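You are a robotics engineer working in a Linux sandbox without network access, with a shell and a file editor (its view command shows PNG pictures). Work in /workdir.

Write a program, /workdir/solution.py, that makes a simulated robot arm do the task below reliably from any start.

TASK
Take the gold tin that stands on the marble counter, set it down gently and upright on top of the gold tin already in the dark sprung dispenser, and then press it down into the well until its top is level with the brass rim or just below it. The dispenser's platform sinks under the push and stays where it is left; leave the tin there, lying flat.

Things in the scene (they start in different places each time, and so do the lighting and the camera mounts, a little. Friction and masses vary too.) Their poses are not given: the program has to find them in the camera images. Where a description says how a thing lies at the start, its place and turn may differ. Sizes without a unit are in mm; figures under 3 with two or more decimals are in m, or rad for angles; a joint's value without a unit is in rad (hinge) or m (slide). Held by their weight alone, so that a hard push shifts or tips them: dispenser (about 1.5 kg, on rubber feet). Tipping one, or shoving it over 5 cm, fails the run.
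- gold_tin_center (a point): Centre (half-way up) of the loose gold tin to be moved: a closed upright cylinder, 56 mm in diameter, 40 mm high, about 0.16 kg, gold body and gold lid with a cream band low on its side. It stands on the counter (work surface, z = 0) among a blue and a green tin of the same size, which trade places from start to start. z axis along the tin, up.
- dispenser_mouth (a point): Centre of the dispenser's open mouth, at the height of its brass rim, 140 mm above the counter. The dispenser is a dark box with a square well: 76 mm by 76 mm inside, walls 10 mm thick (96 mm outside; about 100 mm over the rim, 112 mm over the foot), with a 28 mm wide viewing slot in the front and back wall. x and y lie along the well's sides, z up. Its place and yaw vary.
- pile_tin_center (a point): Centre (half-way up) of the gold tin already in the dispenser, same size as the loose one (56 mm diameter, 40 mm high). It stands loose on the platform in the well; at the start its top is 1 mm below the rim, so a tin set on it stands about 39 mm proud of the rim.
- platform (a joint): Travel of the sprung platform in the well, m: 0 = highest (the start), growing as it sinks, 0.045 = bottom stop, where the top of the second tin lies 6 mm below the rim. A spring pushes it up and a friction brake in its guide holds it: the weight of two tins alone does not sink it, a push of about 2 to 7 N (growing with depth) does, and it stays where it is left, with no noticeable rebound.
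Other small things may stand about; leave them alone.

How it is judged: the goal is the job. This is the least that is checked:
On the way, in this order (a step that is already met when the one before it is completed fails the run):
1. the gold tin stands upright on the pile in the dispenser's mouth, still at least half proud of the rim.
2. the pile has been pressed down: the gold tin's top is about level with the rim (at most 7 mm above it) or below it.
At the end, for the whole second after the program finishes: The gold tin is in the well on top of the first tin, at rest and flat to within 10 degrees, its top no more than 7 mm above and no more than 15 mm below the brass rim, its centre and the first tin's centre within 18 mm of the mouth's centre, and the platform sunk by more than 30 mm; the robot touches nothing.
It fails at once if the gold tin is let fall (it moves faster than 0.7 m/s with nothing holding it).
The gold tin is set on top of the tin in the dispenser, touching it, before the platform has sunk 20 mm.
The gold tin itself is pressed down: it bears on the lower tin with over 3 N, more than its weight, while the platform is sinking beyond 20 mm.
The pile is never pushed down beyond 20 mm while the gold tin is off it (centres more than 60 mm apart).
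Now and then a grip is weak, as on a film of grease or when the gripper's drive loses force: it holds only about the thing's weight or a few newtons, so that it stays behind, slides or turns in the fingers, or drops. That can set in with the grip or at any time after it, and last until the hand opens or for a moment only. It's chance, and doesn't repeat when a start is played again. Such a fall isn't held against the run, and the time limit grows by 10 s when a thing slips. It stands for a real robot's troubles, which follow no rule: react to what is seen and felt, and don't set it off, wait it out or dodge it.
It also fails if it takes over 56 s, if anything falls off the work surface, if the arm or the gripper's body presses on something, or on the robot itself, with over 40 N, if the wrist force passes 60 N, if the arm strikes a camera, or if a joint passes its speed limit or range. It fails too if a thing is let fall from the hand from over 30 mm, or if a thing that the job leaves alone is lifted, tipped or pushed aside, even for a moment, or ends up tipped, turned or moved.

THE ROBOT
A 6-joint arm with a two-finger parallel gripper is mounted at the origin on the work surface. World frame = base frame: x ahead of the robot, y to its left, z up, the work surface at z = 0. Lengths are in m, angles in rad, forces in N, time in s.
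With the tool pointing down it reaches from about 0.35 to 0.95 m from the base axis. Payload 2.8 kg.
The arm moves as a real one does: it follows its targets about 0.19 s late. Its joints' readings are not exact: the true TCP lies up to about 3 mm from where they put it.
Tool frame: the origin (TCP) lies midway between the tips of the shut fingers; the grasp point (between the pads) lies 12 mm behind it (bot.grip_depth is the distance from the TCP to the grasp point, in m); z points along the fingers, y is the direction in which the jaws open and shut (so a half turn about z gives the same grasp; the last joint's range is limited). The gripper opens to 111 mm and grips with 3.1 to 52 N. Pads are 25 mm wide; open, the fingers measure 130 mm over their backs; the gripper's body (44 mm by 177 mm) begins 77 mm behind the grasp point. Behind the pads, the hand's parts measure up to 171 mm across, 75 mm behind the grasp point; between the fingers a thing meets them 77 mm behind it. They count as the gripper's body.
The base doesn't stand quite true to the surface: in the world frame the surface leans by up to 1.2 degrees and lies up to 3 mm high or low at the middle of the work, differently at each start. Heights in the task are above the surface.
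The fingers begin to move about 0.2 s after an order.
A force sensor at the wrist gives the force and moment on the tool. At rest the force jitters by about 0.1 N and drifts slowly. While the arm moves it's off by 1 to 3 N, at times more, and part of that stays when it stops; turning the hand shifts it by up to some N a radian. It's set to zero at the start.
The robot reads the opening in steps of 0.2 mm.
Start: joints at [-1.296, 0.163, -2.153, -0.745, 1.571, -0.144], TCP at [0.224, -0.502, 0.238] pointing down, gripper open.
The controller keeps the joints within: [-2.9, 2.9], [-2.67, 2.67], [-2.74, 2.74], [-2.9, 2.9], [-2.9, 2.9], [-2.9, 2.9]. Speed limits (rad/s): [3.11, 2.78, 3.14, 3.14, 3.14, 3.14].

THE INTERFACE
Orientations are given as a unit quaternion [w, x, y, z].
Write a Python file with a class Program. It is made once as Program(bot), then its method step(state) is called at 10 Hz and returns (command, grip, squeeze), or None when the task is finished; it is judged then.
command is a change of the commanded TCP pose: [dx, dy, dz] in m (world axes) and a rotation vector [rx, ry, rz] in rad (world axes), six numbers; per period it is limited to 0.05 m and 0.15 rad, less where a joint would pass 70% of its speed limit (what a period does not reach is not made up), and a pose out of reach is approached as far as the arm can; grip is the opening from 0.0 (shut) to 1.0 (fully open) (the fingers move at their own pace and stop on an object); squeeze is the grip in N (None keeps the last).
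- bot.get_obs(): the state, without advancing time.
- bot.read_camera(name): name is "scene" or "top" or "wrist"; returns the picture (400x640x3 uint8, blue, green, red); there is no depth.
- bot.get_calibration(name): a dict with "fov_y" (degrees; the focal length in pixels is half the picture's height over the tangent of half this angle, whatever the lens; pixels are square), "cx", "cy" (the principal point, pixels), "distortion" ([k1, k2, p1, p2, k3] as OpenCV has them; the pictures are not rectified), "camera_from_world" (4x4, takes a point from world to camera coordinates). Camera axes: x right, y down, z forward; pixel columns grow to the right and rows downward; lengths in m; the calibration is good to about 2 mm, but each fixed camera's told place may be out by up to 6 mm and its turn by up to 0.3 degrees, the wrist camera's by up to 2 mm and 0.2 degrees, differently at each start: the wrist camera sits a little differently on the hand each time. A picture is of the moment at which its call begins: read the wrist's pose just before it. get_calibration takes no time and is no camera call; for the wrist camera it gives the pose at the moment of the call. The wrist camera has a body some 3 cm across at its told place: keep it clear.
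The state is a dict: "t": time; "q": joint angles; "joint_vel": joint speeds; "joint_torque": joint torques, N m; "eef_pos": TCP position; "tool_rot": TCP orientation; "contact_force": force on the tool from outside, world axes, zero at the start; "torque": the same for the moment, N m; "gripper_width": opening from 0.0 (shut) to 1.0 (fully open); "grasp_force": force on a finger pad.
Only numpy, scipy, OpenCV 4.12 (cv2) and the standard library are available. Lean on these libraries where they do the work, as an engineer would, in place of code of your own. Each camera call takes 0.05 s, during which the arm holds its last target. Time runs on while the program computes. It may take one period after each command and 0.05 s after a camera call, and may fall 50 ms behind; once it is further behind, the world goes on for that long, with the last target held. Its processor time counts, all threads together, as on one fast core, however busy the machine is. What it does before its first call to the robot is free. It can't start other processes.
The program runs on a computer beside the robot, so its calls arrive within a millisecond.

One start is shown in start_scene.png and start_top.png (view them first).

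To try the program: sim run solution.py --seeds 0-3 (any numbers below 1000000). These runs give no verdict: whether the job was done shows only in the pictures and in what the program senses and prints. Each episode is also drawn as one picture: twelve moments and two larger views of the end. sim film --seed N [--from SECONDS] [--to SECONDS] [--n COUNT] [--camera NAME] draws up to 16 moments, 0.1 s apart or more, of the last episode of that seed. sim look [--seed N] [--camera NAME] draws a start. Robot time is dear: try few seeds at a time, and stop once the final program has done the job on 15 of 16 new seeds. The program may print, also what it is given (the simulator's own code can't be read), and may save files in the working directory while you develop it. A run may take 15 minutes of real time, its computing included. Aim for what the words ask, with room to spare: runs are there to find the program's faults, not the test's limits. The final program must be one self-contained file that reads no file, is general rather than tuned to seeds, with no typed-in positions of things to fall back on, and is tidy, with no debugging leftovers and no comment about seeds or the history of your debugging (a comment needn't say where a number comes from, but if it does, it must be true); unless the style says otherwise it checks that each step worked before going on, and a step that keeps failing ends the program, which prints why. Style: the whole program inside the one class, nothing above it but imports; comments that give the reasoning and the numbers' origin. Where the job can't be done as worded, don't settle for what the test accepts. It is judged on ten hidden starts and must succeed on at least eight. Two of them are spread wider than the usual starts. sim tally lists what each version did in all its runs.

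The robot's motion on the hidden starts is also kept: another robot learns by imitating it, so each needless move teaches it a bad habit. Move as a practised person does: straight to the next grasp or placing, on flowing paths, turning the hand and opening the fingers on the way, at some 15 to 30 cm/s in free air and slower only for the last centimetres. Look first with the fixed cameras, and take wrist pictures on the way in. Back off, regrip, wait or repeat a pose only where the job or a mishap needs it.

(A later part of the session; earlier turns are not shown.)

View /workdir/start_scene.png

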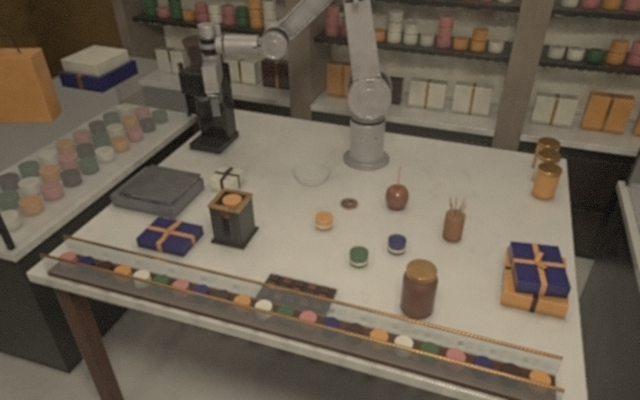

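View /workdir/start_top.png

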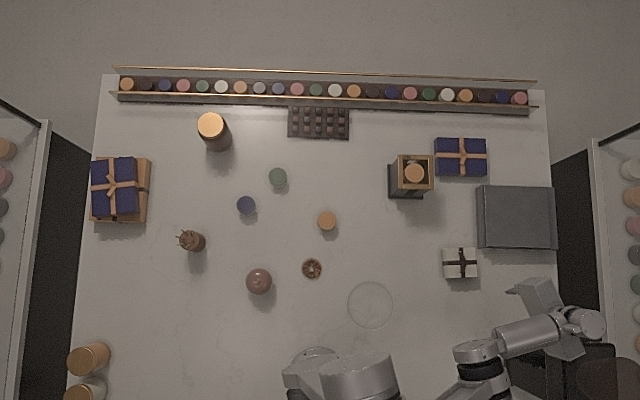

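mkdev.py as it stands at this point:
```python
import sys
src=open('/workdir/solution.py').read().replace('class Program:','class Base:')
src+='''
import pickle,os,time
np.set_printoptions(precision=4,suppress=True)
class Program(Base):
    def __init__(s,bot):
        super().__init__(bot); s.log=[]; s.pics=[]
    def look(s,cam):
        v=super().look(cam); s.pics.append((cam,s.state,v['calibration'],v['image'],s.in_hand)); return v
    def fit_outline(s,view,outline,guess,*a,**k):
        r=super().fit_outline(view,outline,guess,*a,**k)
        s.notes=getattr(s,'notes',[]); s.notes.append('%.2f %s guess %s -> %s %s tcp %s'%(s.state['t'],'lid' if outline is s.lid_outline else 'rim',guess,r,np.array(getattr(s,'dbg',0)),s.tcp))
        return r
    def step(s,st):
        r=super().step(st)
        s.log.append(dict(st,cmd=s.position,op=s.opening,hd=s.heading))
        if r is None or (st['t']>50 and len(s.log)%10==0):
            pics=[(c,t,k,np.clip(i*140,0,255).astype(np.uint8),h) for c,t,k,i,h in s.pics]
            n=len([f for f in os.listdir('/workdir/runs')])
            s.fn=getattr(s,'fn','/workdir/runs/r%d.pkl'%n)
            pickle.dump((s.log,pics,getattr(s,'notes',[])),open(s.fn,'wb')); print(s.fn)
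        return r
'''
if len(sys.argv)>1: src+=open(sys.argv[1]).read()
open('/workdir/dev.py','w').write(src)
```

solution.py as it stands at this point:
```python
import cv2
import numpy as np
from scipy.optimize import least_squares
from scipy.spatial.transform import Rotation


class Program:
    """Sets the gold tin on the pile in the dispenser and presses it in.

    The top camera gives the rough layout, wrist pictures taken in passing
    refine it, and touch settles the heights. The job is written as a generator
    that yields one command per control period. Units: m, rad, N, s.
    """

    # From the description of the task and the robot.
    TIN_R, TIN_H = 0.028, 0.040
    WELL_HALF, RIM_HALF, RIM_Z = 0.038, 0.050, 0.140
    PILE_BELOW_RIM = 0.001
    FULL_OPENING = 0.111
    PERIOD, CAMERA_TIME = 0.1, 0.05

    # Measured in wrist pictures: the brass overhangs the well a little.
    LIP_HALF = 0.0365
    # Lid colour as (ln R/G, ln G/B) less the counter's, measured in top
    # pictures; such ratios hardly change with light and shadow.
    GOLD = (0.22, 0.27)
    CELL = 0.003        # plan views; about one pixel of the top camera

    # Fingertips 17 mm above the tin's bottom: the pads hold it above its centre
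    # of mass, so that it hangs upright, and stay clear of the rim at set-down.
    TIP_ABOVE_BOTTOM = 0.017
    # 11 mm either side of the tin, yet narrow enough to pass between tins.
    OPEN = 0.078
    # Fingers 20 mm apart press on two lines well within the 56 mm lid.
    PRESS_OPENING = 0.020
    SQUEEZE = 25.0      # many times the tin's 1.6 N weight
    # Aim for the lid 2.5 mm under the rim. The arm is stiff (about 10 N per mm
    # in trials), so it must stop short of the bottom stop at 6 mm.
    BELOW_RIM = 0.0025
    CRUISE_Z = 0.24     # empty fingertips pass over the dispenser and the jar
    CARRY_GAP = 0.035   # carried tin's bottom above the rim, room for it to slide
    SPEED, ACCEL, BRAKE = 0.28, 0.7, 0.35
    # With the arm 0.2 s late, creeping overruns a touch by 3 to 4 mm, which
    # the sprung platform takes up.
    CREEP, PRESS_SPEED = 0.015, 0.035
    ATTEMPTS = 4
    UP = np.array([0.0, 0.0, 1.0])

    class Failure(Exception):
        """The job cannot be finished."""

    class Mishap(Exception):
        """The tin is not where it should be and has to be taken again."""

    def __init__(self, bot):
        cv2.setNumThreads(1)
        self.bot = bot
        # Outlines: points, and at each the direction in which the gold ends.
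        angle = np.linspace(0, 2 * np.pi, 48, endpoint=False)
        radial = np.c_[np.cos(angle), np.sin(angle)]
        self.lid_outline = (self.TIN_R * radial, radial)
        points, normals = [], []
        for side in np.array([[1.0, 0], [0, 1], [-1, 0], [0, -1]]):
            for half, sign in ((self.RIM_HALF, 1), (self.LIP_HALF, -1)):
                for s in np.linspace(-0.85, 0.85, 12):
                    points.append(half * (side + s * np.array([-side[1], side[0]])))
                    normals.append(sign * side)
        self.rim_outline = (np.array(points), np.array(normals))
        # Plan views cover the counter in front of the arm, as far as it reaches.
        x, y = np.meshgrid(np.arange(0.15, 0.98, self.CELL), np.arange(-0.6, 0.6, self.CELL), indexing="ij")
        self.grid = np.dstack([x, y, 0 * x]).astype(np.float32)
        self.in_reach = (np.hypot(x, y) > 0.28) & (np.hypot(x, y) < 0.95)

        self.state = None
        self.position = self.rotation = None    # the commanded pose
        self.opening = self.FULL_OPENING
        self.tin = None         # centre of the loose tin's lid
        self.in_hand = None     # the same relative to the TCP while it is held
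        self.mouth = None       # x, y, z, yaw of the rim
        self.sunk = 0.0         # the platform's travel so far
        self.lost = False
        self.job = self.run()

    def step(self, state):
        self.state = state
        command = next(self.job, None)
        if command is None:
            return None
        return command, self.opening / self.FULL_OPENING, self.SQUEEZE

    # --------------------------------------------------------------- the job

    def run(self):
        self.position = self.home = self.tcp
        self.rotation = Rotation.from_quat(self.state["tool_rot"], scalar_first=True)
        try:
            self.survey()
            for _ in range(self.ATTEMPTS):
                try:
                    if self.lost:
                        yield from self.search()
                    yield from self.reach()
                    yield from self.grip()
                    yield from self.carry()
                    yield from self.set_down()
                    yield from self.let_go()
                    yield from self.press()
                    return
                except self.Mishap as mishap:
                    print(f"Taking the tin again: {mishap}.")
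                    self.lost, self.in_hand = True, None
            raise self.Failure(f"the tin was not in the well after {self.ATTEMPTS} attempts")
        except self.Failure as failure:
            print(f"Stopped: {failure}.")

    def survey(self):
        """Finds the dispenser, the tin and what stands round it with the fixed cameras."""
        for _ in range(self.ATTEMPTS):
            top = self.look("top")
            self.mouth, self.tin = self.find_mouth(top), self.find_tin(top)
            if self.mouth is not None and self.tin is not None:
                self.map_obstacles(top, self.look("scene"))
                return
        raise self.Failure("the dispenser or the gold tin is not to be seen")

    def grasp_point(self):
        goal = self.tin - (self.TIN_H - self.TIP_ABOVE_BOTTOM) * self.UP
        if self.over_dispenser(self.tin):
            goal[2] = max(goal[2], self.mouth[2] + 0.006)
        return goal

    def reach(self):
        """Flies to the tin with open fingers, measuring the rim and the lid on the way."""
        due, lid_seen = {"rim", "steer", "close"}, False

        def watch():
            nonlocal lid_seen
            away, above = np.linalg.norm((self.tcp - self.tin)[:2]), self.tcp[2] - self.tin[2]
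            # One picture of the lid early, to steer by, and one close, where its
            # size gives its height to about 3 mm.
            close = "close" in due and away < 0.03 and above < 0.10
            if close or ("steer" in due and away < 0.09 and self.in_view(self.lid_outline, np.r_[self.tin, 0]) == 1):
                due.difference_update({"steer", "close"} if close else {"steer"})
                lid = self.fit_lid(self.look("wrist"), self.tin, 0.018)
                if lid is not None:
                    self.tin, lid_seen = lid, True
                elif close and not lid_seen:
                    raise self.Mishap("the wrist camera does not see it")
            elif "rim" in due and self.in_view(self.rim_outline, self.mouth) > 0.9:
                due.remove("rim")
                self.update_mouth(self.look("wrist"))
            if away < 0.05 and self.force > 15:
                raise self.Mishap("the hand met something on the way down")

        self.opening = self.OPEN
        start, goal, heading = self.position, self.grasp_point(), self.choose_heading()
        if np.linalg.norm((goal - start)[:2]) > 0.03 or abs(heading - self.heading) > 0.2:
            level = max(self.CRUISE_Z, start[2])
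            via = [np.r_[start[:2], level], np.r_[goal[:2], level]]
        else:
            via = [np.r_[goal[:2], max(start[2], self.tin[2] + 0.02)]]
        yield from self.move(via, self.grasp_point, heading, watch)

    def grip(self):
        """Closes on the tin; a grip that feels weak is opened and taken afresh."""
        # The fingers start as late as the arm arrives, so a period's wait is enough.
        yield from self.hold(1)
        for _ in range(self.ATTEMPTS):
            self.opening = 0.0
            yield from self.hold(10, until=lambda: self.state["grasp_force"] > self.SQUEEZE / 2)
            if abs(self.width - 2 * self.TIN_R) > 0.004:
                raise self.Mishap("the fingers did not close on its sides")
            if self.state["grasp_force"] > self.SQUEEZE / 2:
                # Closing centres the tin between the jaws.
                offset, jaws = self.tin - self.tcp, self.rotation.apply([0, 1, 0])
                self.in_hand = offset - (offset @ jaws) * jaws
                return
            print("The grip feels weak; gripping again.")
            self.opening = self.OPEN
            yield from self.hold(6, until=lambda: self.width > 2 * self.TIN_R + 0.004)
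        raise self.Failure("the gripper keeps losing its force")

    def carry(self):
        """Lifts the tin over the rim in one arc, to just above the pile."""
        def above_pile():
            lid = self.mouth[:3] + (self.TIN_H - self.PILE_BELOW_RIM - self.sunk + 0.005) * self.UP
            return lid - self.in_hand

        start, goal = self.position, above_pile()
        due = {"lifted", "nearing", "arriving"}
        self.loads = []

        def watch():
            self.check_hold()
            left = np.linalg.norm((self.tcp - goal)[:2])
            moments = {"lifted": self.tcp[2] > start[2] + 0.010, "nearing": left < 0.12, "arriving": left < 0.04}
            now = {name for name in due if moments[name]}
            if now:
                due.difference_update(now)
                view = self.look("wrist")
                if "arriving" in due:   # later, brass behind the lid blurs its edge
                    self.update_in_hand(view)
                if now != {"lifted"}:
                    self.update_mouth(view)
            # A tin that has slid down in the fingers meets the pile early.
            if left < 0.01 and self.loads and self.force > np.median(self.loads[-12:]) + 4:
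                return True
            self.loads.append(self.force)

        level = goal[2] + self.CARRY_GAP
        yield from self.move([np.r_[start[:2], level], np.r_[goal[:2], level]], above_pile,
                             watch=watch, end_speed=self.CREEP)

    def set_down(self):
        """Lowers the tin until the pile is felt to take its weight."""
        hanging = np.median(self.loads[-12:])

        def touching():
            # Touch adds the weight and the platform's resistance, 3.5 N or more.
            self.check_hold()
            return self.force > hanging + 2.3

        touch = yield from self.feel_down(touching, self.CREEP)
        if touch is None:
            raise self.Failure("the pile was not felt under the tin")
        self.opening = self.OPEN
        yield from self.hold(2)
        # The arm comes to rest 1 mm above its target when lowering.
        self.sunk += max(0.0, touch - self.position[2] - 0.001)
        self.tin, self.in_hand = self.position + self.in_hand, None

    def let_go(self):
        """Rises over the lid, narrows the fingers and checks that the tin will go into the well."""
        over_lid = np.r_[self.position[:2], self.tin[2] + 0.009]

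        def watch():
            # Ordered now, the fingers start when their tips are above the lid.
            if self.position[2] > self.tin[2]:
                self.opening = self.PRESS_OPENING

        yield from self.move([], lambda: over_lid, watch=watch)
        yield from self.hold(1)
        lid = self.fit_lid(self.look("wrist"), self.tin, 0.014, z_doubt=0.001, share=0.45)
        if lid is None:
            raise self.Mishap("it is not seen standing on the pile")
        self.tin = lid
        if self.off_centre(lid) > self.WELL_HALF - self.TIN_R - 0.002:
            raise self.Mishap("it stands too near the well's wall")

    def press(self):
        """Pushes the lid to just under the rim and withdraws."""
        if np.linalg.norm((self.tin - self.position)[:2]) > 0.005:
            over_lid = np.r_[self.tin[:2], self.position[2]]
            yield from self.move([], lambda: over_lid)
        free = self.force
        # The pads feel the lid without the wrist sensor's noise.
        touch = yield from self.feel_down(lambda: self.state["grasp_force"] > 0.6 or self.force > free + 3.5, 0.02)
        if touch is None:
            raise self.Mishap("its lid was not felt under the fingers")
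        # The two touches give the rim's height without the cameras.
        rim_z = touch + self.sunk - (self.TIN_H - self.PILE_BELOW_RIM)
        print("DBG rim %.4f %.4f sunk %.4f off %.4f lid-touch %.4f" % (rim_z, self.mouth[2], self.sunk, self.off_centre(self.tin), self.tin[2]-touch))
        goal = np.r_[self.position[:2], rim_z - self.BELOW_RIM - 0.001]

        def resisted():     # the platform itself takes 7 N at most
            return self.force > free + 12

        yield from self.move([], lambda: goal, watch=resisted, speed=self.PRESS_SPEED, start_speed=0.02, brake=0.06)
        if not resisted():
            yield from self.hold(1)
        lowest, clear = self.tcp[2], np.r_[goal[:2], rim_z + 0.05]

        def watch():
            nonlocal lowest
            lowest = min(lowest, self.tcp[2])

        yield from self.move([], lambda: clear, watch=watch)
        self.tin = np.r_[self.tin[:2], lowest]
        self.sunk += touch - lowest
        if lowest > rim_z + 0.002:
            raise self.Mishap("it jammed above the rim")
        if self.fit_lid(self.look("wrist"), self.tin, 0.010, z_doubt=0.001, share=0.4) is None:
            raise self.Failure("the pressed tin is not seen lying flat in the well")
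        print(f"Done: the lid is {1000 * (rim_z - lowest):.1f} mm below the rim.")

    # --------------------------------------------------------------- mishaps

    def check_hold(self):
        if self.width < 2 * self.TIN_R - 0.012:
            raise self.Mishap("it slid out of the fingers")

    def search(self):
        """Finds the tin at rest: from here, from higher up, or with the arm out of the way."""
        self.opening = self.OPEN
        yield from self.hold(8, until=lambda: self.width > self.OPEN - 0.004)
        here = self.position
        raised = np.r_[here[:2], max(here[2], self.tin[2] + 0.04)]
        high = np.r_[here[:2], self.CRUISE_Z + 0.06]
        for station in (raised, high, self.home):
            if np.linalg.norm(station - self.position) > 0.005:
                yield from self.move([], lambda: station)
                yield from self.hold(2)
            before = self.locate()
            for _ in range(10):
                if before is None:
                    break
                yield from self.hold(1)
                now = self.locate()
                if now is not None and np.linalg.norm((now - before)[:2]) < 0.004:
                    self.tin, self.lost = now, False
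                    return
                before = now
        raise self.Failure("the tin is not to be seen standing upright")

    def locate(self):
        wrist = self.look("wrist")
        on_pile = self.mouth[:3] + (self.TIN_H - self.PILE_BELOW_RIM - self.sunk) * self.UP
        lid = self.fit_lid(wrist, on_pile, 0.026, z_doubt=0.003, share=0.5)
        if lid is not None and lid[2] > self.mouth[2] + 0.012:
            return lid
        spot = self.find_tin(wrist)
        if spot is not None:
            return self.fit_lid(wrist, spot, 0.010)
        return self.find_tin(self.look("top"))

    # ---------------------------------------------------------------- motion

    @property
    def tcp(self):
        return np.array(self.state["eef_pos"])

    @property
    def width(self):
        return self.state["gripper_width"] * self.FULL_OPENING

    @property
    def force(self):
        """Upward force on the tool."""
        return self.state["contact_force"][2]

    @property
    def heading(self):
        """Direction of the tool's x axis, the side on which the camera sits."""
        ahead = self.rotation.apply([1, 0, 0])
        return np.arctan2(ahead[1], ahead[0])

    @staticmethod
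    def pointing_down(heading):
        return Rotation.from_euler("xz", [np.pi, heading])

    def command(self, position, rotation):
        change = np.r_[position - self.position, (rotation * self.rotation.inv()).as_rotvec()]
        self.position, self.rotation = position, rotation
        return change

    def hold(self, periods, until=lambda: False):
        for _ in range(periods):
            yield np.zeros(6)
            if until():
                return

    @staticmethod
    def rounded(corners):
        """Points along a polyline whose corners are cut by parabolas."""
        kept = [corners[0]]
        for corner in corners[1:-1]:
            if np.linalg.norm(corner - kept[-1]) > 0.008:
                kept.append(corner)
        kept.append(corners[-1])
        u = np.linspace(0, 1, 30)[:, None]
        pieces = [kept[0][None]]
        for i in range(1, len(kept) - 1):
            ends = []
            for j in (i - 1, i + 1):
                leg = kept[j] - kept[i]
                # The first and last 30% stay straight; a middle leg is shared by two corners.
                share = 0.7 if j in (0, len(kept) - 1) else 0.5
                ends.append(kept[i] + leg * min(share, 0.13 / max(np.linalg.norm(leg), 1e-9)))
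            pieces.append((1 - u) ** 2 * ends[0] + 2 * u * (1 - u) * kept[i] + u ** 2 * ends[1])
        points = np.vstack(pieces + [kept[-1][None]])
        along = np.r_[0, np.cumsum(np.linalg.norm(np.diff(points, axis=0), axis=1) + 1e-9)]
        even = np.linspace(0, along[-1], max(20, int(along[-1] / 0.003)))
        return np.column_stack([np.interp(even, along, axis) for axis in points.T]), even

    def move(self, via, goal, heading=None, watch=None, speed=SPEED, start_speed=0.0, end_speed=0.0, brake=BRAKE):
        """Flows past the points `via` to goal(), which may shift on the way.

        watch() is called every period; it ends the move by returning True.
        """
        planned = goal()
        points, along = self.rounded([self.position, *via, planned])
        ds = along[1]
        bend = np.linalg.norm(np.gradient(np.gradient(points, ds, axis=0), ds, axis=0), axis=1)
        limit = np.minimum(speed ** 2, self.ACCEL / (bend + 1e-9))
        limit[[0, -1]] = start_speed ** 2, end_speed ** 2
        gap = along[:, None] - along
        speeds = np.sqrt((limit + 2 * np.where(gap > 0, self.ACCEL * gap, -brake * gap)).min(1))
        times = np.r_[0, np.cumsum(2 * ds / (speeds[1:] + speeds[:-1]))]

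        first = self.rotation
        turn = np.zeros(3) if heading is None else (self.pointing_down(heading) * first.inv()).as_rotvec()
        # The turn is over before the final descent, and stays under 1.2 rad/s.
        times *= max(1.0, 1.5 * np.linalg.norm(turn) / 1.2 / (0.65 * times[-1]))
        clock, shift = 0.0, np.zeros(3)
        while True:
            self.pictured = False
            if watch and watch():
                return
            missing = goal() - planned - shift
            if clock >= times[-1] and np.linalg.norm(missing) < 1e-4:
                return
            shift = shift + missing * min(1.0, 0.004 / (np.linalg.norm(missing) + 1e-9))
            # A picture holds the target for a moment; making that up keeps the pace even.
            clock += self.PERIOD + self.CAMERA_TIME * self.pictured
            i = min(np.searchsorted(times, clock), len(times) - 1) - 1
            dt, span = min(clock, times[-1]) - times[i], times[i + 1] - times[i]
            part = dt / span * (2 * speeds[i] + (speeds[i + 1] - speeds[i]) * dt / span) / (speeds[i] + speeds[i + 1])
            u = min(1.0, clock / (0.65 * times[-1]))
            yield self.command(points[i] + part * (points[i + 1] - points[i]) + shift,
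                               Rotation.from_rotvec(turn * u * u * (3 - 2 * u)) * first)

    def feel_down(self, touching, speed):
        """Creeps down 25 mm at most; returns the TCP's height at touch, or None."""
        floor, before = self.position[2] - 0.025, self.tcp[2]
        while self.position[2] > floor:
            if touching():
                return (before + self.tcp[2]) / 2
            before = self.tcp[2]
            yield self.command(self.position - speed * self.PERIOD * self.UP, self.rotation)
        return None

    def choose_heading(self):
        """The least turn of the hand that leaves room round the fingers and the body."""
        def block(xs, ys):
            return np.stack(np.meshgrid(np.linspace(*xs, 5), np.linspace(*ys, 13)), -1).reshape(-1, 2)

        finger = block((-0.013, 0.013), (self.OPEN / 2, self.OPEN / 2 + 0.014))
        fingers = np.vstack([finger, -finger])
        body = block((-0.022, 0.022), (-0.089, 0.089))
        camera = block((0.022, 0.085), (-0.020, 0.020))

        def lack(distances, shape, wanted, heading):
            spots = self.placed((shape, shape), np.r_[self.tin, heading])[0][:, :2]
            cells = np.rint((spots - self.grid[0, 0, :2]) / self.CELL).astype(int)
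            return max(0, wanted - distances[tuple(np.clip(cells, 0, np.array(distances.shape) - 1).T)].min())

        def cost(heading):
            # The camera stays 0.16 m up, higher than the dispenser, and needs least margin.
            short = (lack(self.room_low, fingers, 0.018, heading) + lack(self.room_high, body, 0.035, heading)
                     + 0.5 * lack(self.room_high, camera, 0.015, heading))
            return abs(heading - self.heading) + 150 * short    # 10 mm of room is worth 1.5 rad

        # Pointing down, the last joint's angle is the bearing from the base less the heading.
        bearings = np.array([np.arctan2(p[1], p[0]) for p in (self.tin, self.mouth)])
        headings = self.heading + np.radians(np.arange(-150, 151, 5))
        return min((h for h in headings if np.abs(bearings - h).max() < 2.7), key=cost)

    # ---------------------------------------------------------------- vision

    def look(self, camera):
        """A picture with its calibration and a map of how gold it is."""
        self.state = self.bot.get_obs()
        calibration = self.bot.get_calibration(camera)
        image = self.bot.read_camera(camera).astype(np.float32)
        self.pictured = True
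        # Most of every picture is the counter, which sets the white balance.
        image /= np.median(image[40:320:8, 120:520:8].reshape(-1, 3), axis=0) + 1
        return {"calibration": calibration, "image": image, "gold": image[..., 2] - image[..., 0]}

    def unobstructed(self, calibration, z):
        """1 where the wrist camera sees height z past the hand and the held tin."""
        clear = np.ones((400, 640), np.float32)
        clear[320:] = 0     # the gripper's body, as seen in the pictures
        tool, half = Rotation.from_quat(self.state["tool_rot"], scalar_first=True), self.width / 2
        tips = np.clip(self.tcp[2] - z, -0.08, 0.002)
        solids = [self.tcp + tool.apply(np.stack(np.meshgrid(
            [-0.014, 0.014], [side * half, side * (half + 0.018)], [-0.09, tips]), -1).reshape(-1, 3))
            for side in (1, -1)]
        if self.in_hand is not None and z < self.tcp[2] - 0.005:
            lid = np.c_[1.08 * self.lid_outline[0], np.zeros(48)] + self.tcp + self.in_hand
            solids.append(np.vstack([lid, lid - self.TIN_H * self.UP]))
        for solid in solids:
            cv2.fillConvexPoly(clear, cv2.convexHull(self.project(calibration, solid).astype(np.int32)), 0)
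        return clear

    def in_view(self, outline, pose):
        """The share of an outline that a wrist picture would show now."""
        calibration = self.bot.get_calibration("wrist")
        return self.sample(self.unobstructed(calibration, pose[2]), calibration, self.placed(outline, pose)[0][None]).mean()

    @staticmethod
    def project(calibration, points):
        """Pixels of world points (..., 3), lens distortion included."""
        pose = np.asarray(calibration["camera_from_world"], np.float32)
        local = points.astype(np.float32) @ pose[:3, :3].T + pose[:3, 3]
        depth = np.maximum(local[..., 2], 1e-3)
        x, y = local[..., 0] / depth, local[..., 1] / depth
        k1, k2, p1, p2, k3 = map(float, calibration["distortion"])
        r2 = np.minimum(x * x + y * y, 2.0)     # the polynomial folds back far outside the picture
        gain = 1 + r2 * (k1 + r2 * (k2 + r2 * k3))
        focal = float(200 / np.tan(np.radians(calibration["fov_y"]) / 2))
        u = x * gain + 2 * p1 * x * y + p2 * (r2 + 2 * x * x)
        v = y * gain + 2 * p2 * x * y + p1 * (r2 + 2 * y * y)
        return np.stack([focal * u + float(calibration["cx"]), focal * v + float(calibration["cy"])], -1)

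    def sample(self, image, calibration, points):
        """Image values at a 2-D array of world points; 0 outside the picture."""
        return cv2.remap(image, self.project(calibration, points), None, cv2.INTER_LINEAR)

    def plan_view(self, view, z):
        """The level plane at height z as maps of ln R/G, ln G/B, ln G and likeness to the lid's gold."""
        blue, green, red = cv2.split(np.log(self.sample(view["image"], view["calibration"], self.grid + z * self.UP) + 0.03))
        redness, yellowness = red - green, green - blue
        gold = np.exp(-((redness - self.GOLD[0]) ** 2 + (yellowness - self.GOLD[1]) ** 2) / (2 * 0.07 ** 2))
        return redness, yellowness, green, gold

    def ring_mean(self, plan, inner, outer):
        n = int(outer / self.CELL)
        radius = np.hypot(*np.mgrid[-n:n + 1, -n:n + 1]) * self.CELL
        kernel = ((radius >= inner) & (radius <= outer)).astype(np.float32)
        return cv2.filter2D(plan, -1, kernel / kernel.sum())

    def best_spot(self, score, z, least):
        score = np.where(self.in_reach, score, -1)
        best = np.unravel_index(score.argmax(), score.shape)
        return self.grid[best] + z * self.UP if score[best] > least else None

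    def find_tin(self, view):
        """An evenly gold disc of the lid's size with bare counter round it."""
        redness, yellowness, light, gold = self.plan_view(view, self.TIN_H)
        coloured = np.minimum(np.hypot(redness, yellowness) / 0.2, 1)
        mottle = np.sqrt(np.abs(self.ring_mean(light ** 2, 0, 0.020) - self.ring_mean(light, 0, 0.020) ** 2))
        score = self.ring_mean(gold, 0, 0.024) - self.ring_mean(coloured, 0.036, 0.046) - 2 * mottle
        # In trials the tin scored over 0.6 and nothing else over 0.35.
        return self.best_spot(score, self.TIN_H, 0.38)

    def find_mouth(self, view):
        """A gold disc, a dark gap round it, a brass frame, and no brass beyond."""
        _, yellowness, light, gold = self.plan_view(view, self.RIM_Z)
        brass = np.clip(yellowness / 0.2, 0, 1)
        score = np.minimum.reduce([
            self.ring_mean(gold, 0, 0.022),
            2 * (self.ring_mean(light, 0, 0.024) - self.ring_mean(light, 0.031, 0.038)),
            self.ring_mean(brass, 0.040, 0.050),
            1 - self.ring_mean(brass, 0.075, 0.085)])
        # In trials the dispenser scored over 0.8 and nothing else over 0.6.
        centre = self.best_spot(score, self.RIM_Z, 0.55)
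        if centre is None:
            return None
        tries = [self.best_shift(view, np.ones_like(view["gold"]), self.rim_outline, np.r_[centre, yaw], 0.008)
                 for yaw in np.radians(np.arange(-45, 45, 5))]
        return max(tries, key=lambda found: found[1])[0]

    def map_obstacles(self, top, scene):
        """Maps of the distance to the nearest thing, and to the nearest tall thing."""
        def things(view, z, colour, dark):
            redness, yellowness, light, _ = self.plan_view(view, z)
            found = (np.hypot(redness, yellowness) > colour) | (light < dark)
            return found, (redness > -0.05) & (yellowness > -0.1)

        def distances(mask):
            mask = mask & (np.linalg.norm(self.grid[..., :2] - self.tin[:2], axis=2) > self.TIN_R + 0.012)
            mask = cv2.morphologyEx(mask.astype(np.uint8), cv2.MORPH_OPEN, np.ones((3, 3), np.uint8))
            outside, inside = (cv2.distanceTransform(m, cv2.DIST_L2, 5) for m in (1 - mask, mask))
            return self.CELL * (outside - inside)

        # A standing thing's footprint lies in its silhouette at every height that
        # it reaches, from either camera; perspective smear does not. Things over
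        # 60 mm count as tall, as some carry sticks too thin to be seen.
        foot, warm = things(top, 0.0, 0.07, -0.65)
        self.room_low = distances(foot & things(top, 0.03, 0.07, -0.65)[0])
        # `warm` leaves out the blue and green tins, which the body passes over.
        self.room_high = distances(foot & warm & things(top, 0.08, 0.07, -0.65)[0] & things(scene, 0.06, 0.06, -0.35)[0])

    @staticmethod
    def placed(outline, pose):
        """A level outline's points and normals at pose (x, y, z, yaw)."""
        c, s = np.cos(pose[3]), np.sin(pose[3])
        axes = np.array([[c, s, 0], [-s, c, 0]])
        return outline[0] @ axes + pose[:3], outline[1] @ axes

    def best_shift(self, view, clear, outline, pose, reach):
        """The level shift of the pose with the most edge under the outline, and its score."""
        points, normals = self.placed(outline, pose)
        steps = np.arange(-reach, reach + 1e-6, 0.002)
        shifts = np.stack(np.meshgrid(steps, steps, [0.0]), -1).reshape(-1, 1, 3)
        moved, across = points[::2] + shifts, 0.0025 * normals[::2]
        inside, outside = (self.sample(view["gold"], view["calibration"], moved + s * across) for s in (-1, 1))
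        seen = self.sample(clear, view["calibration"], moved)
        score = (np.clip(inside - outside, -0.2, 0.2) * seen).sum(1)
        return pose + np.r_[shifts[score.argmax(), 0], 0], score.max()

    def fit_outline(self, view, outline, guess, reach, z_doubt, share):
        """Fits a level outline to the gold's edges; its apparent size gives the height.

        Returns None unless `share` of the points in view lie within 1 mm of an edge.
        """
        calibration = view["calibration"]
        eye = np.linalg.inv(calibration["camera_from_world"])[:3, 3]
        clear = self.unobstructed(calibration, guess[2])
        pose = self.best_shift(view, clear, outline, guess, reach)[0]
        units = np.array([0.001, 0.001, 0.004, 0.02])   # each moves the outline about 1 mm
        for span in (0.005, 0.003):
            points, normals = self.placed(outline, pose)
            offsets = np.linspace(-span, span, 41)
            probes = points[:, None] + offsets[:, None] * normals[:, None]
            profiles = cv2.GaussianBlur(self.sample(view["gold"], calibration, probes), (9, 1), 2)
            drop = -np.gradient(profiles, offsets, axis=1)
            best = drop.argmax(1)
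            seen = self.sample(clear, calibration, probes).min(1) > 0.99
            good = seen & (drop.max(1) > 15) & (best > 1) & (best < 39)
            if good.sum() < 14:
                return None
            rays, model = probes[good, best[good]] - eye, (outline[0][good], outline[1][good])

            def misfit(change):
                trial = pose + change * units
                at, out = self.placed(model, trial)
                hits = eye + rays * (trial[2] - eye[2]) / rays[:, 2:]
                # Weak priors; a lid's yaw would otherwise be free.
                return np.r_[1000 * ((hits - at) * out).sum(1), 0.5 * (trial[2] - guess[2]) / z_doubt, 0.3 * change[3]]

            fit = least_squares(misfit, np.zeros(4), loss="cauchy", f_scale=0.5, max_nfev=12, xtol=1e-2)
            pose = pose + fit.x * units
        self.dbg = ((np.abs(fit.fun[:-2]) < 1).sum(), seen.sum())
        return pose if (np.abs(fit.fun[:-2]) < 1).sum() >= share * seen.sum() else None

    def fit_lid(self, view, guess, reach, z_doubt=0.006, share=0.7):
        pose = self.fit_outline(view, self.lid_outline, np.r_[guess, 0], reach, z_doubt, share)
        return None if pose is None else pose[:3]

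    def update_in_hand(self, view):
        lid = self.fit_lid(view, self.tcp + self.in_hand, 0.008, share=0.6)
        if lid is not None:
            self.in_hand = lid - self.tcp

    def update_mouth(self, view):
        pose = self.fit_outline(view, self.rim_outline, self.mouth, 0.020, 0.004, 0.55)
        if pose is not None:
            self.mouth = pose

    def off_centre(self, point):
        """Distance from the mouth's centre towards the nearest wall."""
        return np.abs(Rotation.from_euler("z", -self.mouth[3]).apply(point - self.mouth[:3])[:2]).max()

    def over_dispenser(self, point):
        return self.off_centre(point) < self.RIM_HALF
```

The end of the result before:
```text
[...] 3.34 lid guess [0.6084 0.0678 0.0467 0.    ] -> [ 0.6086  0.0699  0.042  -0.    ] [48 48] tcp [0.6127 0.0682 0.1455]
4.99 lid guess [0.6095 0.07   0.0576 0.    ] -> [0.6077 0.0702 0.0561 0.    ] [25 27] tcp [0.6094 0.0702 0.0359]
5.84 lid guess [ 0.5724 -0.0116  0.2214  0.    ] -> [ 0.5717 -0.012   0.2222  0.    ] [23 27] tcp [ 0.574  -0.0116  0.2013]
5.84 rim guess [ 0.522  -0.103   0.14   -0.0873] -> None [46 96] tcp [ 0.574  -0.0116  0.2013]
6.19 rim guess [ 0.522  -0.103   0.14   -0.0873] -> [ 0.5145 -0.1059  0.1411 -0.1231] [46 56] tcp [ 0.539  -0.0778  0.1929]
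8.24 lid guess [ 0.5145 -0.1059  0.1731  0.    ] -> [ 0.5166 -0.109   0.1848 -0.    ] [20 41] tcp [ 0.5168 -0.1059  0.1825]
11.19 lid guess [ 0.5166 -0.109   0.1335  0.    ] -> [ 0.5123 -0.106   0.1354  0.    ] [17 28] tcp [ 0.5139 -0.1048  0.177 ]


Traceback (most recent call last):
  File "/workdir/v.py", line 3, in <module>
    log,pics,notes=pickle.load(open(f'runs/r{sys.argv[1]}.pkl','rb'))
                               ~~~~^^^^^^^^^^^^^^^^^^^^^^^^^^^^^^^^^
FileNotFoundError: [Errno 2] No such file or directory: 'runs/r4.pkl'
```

```bash
cd /workdir; sed -i "s|n=len(\[f for f in os.listdir('/workdir/runs')\])|n=int(abs(s.pics[0][2]['camera_from_world'][0][3])*1e6)|" mkdev.py
cat > ov.py <<'E'
import pickle,sys,numpy as np,cv2
from solution import *
P=Program(None)
o=[]
for r,idx,m in((1,(-4,-3,-2,-1),(.6092,-.0572,.14,.445)),(2,(2,-4,-2,-1),(.463,-.169,.14,-.49)),(3,(2,-4,-2,-1),(.5145,-.1059,.138,-.123))):
    log,pics,notes=pickle.load(open(f'runs/r{r}.pkl','rb'))
    row=[];row2=[]
    for i in idx:
        _,st,c,im,h=pics[i];u,v=P.project(c,np.array(m[:3])+[0,0,.01])
        A=np.float32([[2,0,230-2*u],[0,2,200-2*v]]);x=cv2.warpAffine(im,A,(460,400),flags=cv2.INTER_CUBIC)
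        row.append(x)
    o.append(np.hstack(row))
cv2.imwrite('m.png',np.vstack(o))
E
python3 ov.py
```

View /workdir/m.png

View /workdir/pics/film_19_1.png

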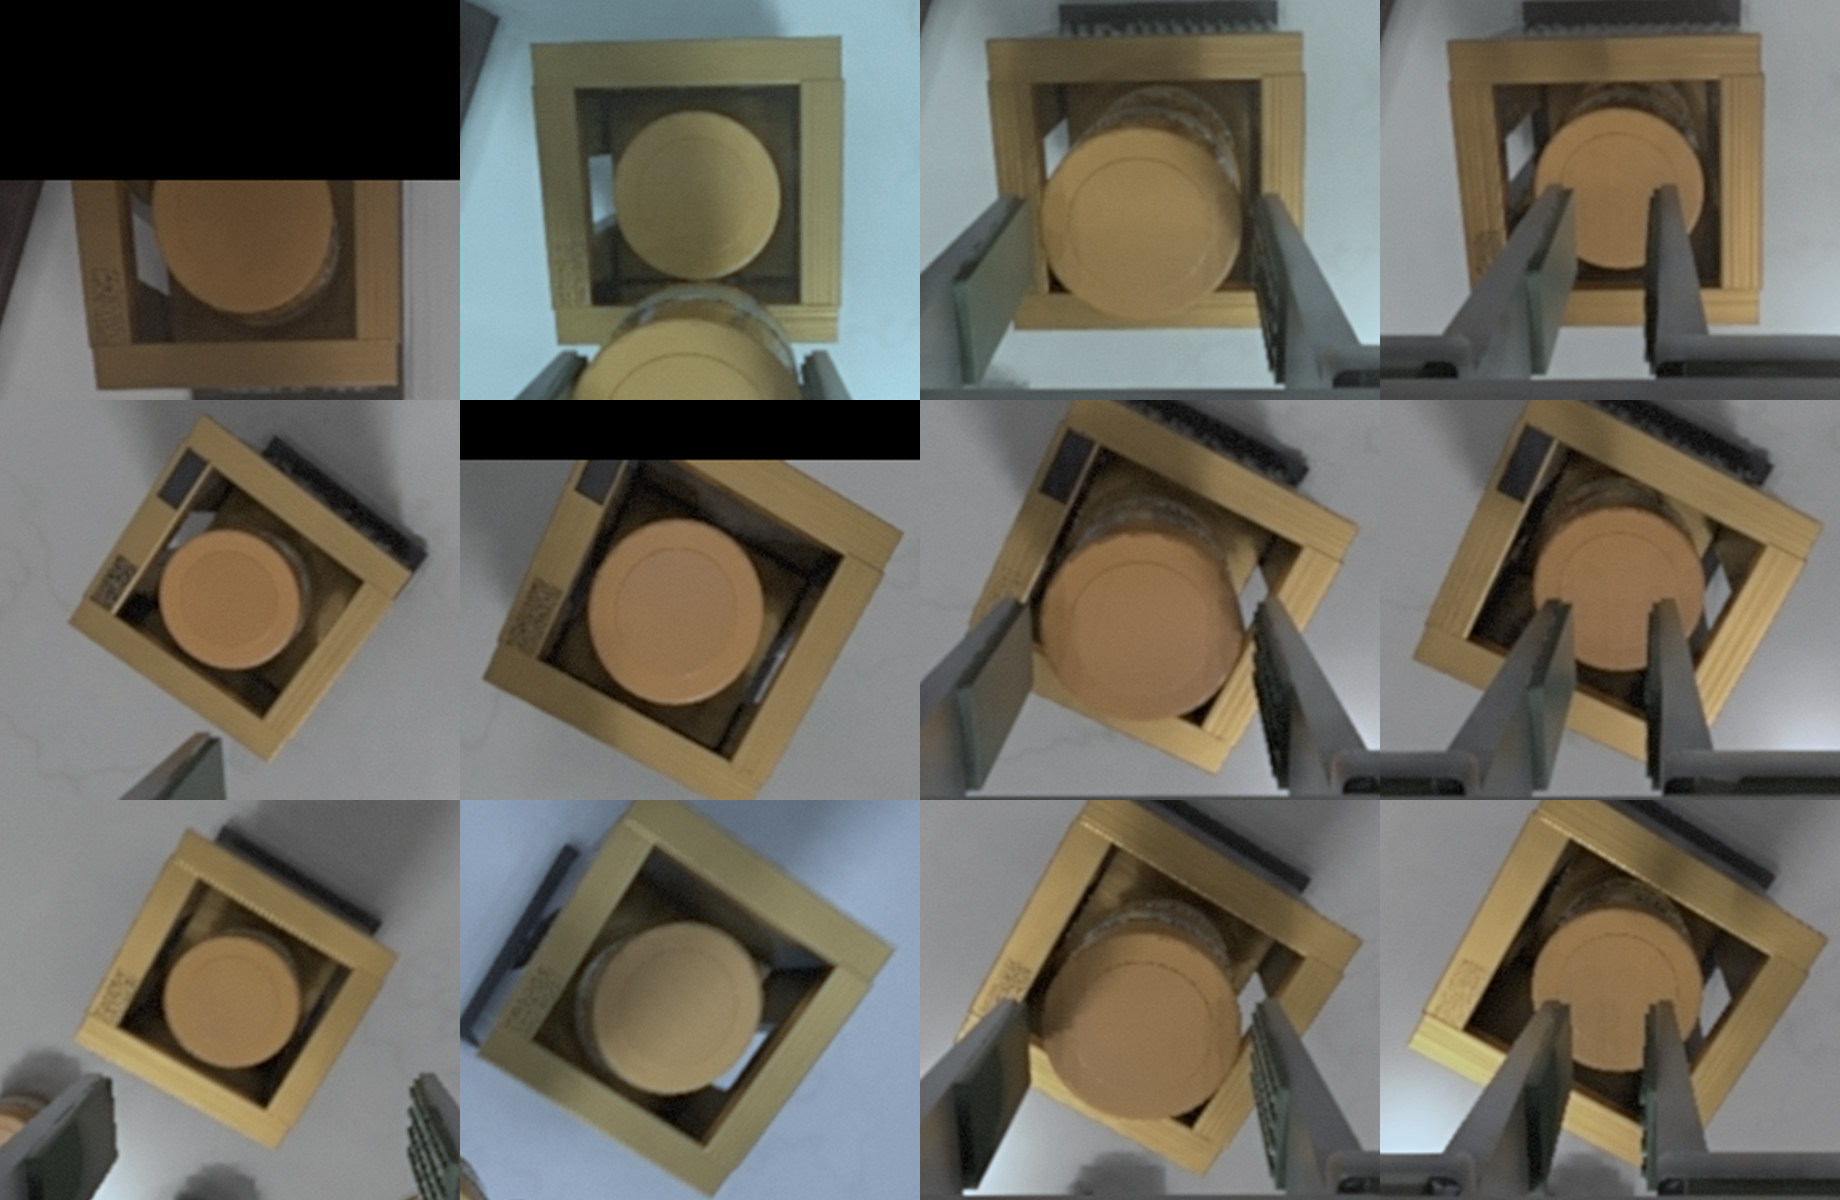

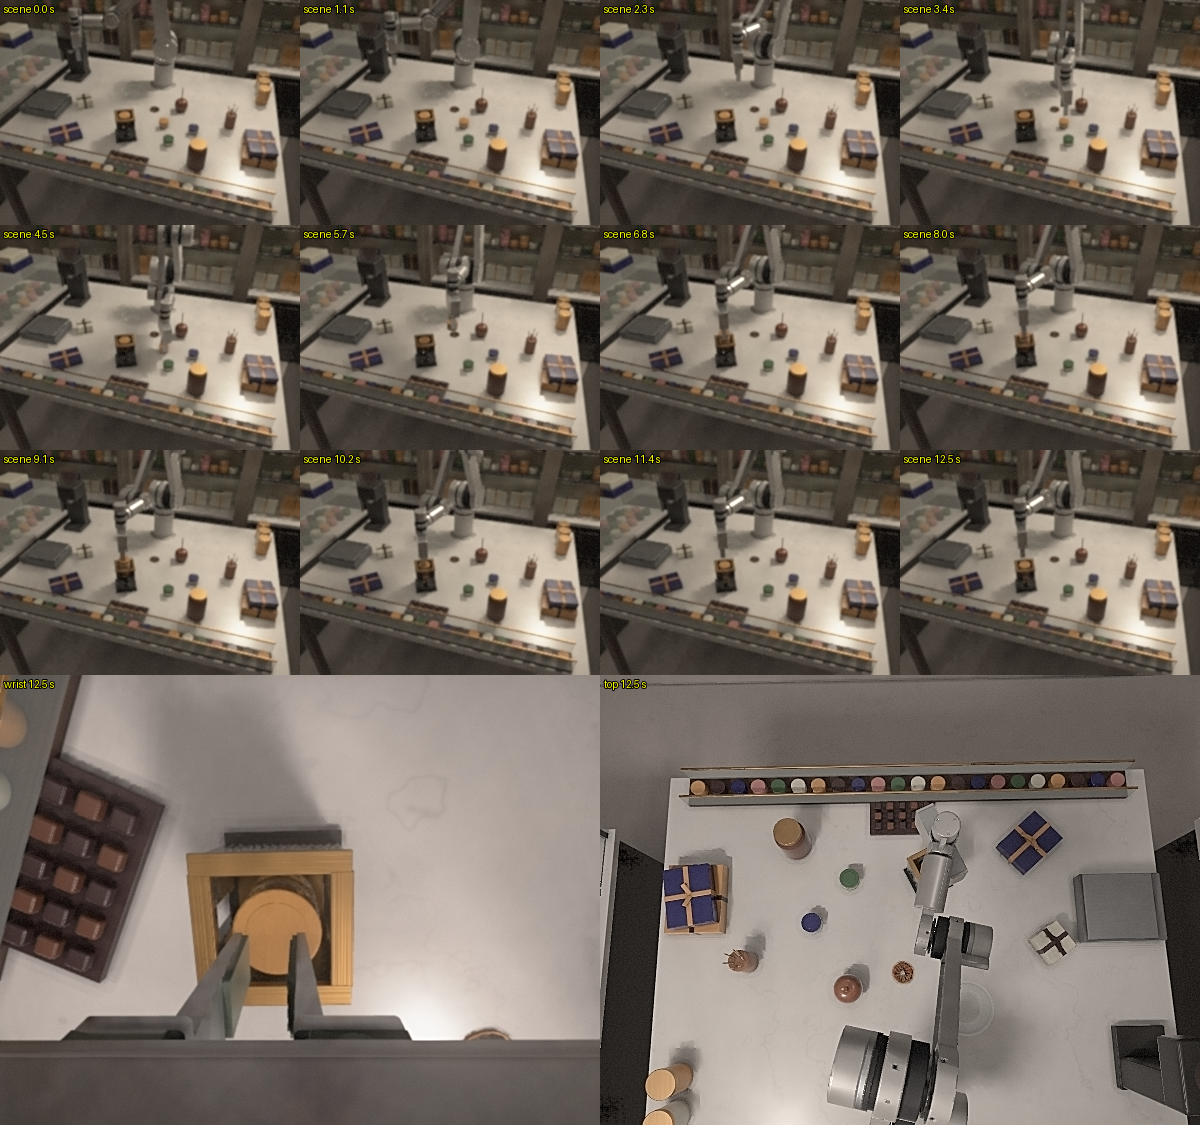

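```bash
cd /workdir; python3 - <<'E'
s=open('solution.py').read()
s=s.replace('''        # Most of every picture is the counter, which sets the white balance.
        image /= np.median(image[40:320:8, 120:520:8].reshape(-1, 3), axis=0) + 1
''','''        # The counter sets the white balance: it is the half of the picture with most blue in it.
        pixels = image[40:320:8, 80:560:8].reshape(-1, 3) + 1
        counter = pixels[pixels[:, 0] >= np.median(pixels[:, 0])]
        image /= np.median(counter / counter[:, 1:2], axis=0) * np.median(pixels[:, 1])
''')
s=s.replace('''                # Weak priors; a lid's yaw would otherwise be free.
                return np.r_[1000 * ((hits - at) * out).sum(1), 0.5 * (trial[2] - guess[2]) / z_doubt, 0.3 * change[3]]

            fit = least_squares(misfit, np.zeros(4), loss="cauchy", f_scale=0.5, max_nfev=12, xtol=1e-2)
''','''                # Errors in mm, under a Cauchy loss that lets false edges go.
                errors = 1000 * ((hits - at) * out).sum(1)
                softened = np.sign(errors) * np.sqrt(np.log1p((errors / 0.8) ** 2))
                # The guess holds the height, and the yaw, which a lid leaves free.
                return np.r_[softened, 2 * (trial[2] - guess[2]) / z_doubt, 0.5 * change[3]]

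            fit = least_squares(misfit, np.zeros(4), method="lm", max_nfev=50, xtol=1e-2, diff_step=None)
''').replace(', diff_step=None','')
s=s.replace('''        self.dbg = ((np.abs(fit.fun[:-2]) < 1).sum(), seen.sum())
        return pose if (np.abs(fit.fun[:-2]) < 1).sum() >= share * seen.sum() else None''','''        fitting = (np.abs(fit.fun[:-2]) < 1.2).sum()
        self.dbg = (fitting, seen.sum())
        return pose if fitting >= share * seen.sum() else None''').replace('within 1 mm of an edge','within 1.5 mm of an edge')
open('solution.py','w').write(s)
E
cat > rp.py <<'E'
import pickle,sys,re,time,numpy as np,cv2
from solution import *
np.set_printoptions(precision=4,suppress=True,linewidth=200)
class Bot:
    def get_calibration(s,n):return s.p[2]
    def read_camera(s,n):return s.p[3]
    def get_obs(s):return s.p[1]
b=Bot();P=Program(b)
for r in sys.argv[1:]:
    log,pics,notes=pickle.load(open(f'runs/r{r}.pkl','rb'));prev=None
    for k,n in enumerate(notes):
        t=float(n.split()[0]);kind=n.split()[1];g=np.array(re.search(r'\[(.*?)\]',n).group(1).split(),float)
        b.p=min(pics,key=lambda p:abs(p[1]['t']-t));P.in_hand=b.p[4];v=P.look('wrist');t0=time.time()
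        if kind=='rim':x=P.fit_outline(v,P.rim_outline,g,.02,.004,0)
        else:x=P.fit_outline(v,P.lid_outline,g,.014,.001 if k>=len(notes)-2 else .006,0)
        print(t,kind,g,x,np.array(P.dbg),round(time.time()-t0,3))
    print()
E
python3 rp.py 0 1 2 3
```

```text
1.62 rim [ 0.362  -0.254   0.14   -0.5236] [ 0.3658 -0.2513  0.1366 -0.4624] [68 92] 0.014
3.97 lid [0.603 0.336 0.04  0.   ] [0.6139 0.3341 0.0354 0.    ] [48 48] 0.005
4.42 lid [0.614  0.3339 0.0355 0.    ] [0.613  0.3343 0.0316 0.    ] [48 48] 0.005
5.87 lid [0.6139 0.3341 0.0467 0.    ] [ 0.6135  0.3329  0.0492 -0.    ] [24 24] 0.005
8.02 lid [ 0.4336 -0.0982  0.2146  0.    ] [ 0.4337 -0.0983  0.2149  0.    ] [25 25] 0.005
8.02 rim [ 0.366  -0.2512  0.1349 -0.4639] [ 0.3648 -0.2541  0.138  -0.492 ] [56 84] 0.015
8.67 lid [ 0.3737 -0.2387  0.2117  0.    ] [ 0.3771 -0.2434  0.2185 -0.    ] [18 26] 0.006
8.67 rim [ 0.3661 -0.2528  0.1405 -0.4933] [ 0.3644 -0.2545  0.1376 -0.477 ] [43 50] 0.007
9.72 lid [ 0.3636 -0.2539  0.1784  0.    ] [ 0.3632 -0.2546  0.1782  0.    ] [29 40] 0.007
13.77 lid [ 0.3636 -0.2549  0.1377  0.    ] [ 0.3582 -0.2488  0.1377  0.    ] [23 26] 0.005

2.73 lid [0.462 0.132 0.04  0.   ] [ 0.4662  0.1183  0.0417 -0.    ] [47 48] 0.005
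3.28 lid [0.4662 0.1183 0.0423 0.    ] [0.4663 0.1198 0.0417 0.    ] [48 48] 0.004
4.93 lid [0.468  0.1201 0.057  0.    ] [0.4681 0.1203 0.0569 0.    ] [25 26] 0.005
5.78 lid [0.5322 0.0497 0.2218 0.    ] [0.532  0.05   0.2213 0.    ] [26 26] 0.004
5.78 rim [ 0.605  -0.045   0.14    0.4363] [ 0.608  -0.0555  0.1402  0.442 ] [51 54] 0.008
6.13 rim [ 0.6079 -0.0556  0.1413  0.4419] [ 0.6091 -0.0563  0.1392  0.4462] [68 73] 0.007
8.08 lid [ 0.6092 -0.0572  0.1723  0.    ] [ 0.6107 -0.0567  0.1727 -0.    ] [27 42] 0.005
11.13 lid [ 0.6093 -0.0632  0.1374  0.    ] [ 0.6069 -0.0568  0.1376 -0.    ] [25 25] 0.005

2.05 rim [ 0.466  -0.166   0.14   -0.5236] [ 0.4615 -0.1699  0.1422 -0.4909] [68 95] 0.008
3.6 lid [0.624 0.324 0.04  0.   ] [0.6185 0.3194 0.0468 0.    ] [42 48] 0.006
4.15 lid [0.6174 0.3161 0.054  0.    ] [0.6183 0.3202 0.0484 0.    ] [48 48] 0.004
5.8 lid [0.6186 0.3204 0.0621 0.    ] [ 0.6169  0.3213  0.0605 -0.    ] [29 29] 0.005
7.75 lid [ 0.4952 -0.0728  0.2233  0.    ] [ 0.4948 -0.0728  0.2241 -0.    ] [27 27] 0.004
7.75 rim [ 0.4615 -0.1701  0.1427 -0.4874] [ 0.4632 -0.1671  0.1413 -0.4887] [79 82] 0.009
8.1 rim [ 0.4631 -0.1667  0.141  -0.4907] [ 0.4625 -0.1688  0.142  -0.486 ] [56 65] 0.009
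9.85 lid [ 0.4629 -0.1692  0.1762  0.    ] [ 0.4641 -0.1696  0.1762 -0.    ] [26 42] 0.006
12.8 lid [ 0.4642 -0.1697  0.1372  0.    ] [ 0.4605 -0.1683  0.1373 -0.    ] [23 28] 0.006

2.34 rim [ 0.522  -0.103   0.14   -0.0873] [ 0.5137 -0.105   0.1392 -0.1184] [63 95] 0.007
2.89 lid [0.618 0.075 0.04  0.   ] [ 0.6086  0.0686  0.0439 -0.    ] [45 48] 0.005
3.34 lid [0.6084 0.0678 0.0467 0.    ] [0.6087 0.0699 0.0423 0.    ] [48 48] 0.004
4.99 lid [0.6095 0.07   0.0576 0.    ] [ 0.6077  0.0705  0.0557 -0.    ] [26 27] 0.005
5.84 lid [ 0.5724 -0.0116  0.2214  0.    ] [ 0.572  -0.0111  0.2207  0.    ] [26 26] 0.004
5.84 rim [ 0.522  -0.103   0.14   -0.0873] [ 0.514  -0.1046  0.139  -0.1194] [67 96] 0.007
6.19 rim [ 0.522  -0.103   0.14   -0.0873] [ 0.5145 -0.1057  0.1403 -0.123 ] [49 56] 0.007
8.24 lid [ 0.5145 -0.1059  0.1731  0.    ] [ 0.5161 -0.1068  0.1733  0.    ] [25 41] 0.007
11.19 lid [ 0.5166 -0.109   0.1335  0.    ] [ 0.5121 -0.1052  0.1337  0.    ] [20 29] 0.005
```

```bash
cd /workdir; sed -i 's/self.mouth, 0.020, 0.004, 0.55)/self.mouth, 0.020, 0.004, 0.5)/' solution.py; python3 mkdev.py; sim run dev.py --seeds 4-10 | grep -v drawn
```

```text
seed 4: ran (25.05 s, 0.2 s of it while the program computed)
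  peaks (forces smoothed over 0.04 s; joint_speed as a share of its limit): {'wrist_N': 5.6, 'joint_speed': 0.36}
  printed:
    Taking the tin again: it is not seen standing on the pile.
    Taking the tin again: it is not seen standing on the pile.
    Taking the tin again: the wrist camera does not see it.
    DBG rim 0.1440 0.1419 sunk 0.0103 off 0.0019 lid-touch -0.0022
    Done: the lid is 3.0 mm below the rim.
    /workdir/runs/r41618.pkl
seed 5: ran (13.03 s, 0.58 s of it while the program computed)
  peaks (forces smoothed over 0.04 s; joint_speed as a share of its limit): {'wrist_N': 5.62, 'joint_speed': 0.49}
  printed:
    Taking the tin again: it is not seen standing on the pile.
    Taking the tin again: the wrist camera does not see it.
    Taking the tin again: the wrist camera does not see it.
    Taking the tin again: the wrist camera does not see it.
    Stopped: the tin was not in the well after 4 attempts.
    /workdir/runs/r37744.pkl
seed 6: ran (12.82 s, 0.23 s of it while the program computed)
  peaks (forces smoothed over 0.04 s; joint_speed as a share of its limit): {'wrist_N': 6.07, 'joint_speed': 0.32}
  printed:
    DBG rim 0.1411 0.1442 sunk 0.0035 off 0.0009 lid-touch 0.0012
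    Done: the lid is 3.1 mm below the rim.
    /workdir/runs/r18213.pkl
seed 7: ran (12.79 s, 0.29 s of it while the program computed)
  peaks (forces smoothed over 0.04 s; joint_speed as a share of its limit): {'wrist_N': 5.5, 'joint_speed': 0.34}
  printed:
    DBG rim 0.1403 0.1404 sunk 0.0035 off 0.0004 lid-touch -0.0016
    Done: the lid is 3.0 mm below the rim.
    /workdir/runs/r37341.pkl
seed 8: ran (12.51 s, 0.36 s of it while the program computed)
  peaks (forces smoothed over 0.04 s; joint_speed as a share of its limit): {'wrist_N': 7.41, 'joint_speed': 0.49}
  printed:
    DBG rim 0.1391 0.1393 sunk 0.0048 off 0.0015 lid-touch 0.0041
    Done: the lid is 3.6 mm below the rim.
    /workdir/runs/r6053.pkl
seed 9: ran (17.67 s, 0.37 s of it while the program computed)
  peaks (forces smoothed over 0.04 s; joint_speed as a share of its limit): {'wrist_N': 5.28, 'joint_speed': 0.24}
  printed:
    Taking the tin again: it slid out of the fingers.
    DBG rim 0.1426 0.1429 sunk 0.0033 off 0.0010 lid-touch -0.0015
    Done: the lid is 2.9 mm below the rim.
    /workdir/runs/r48890.pkl
seed 10: ran (12.53 s, 0.28 s of it while the program computed)
  peaks (forces smoothed over 0.04 s; joint_speed as a share of its limit): {'wrist_N': 6.43, 'joint_speed': 0.44}
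  printed:
    DBG rim 0.1396 0.1388 sunk 0.0038 off 0.0012 lid-touch -0.0023
    Done: the lid is 3.0 mm below the rim.
    /workdir/runs/r11448.pkl
7 run
```

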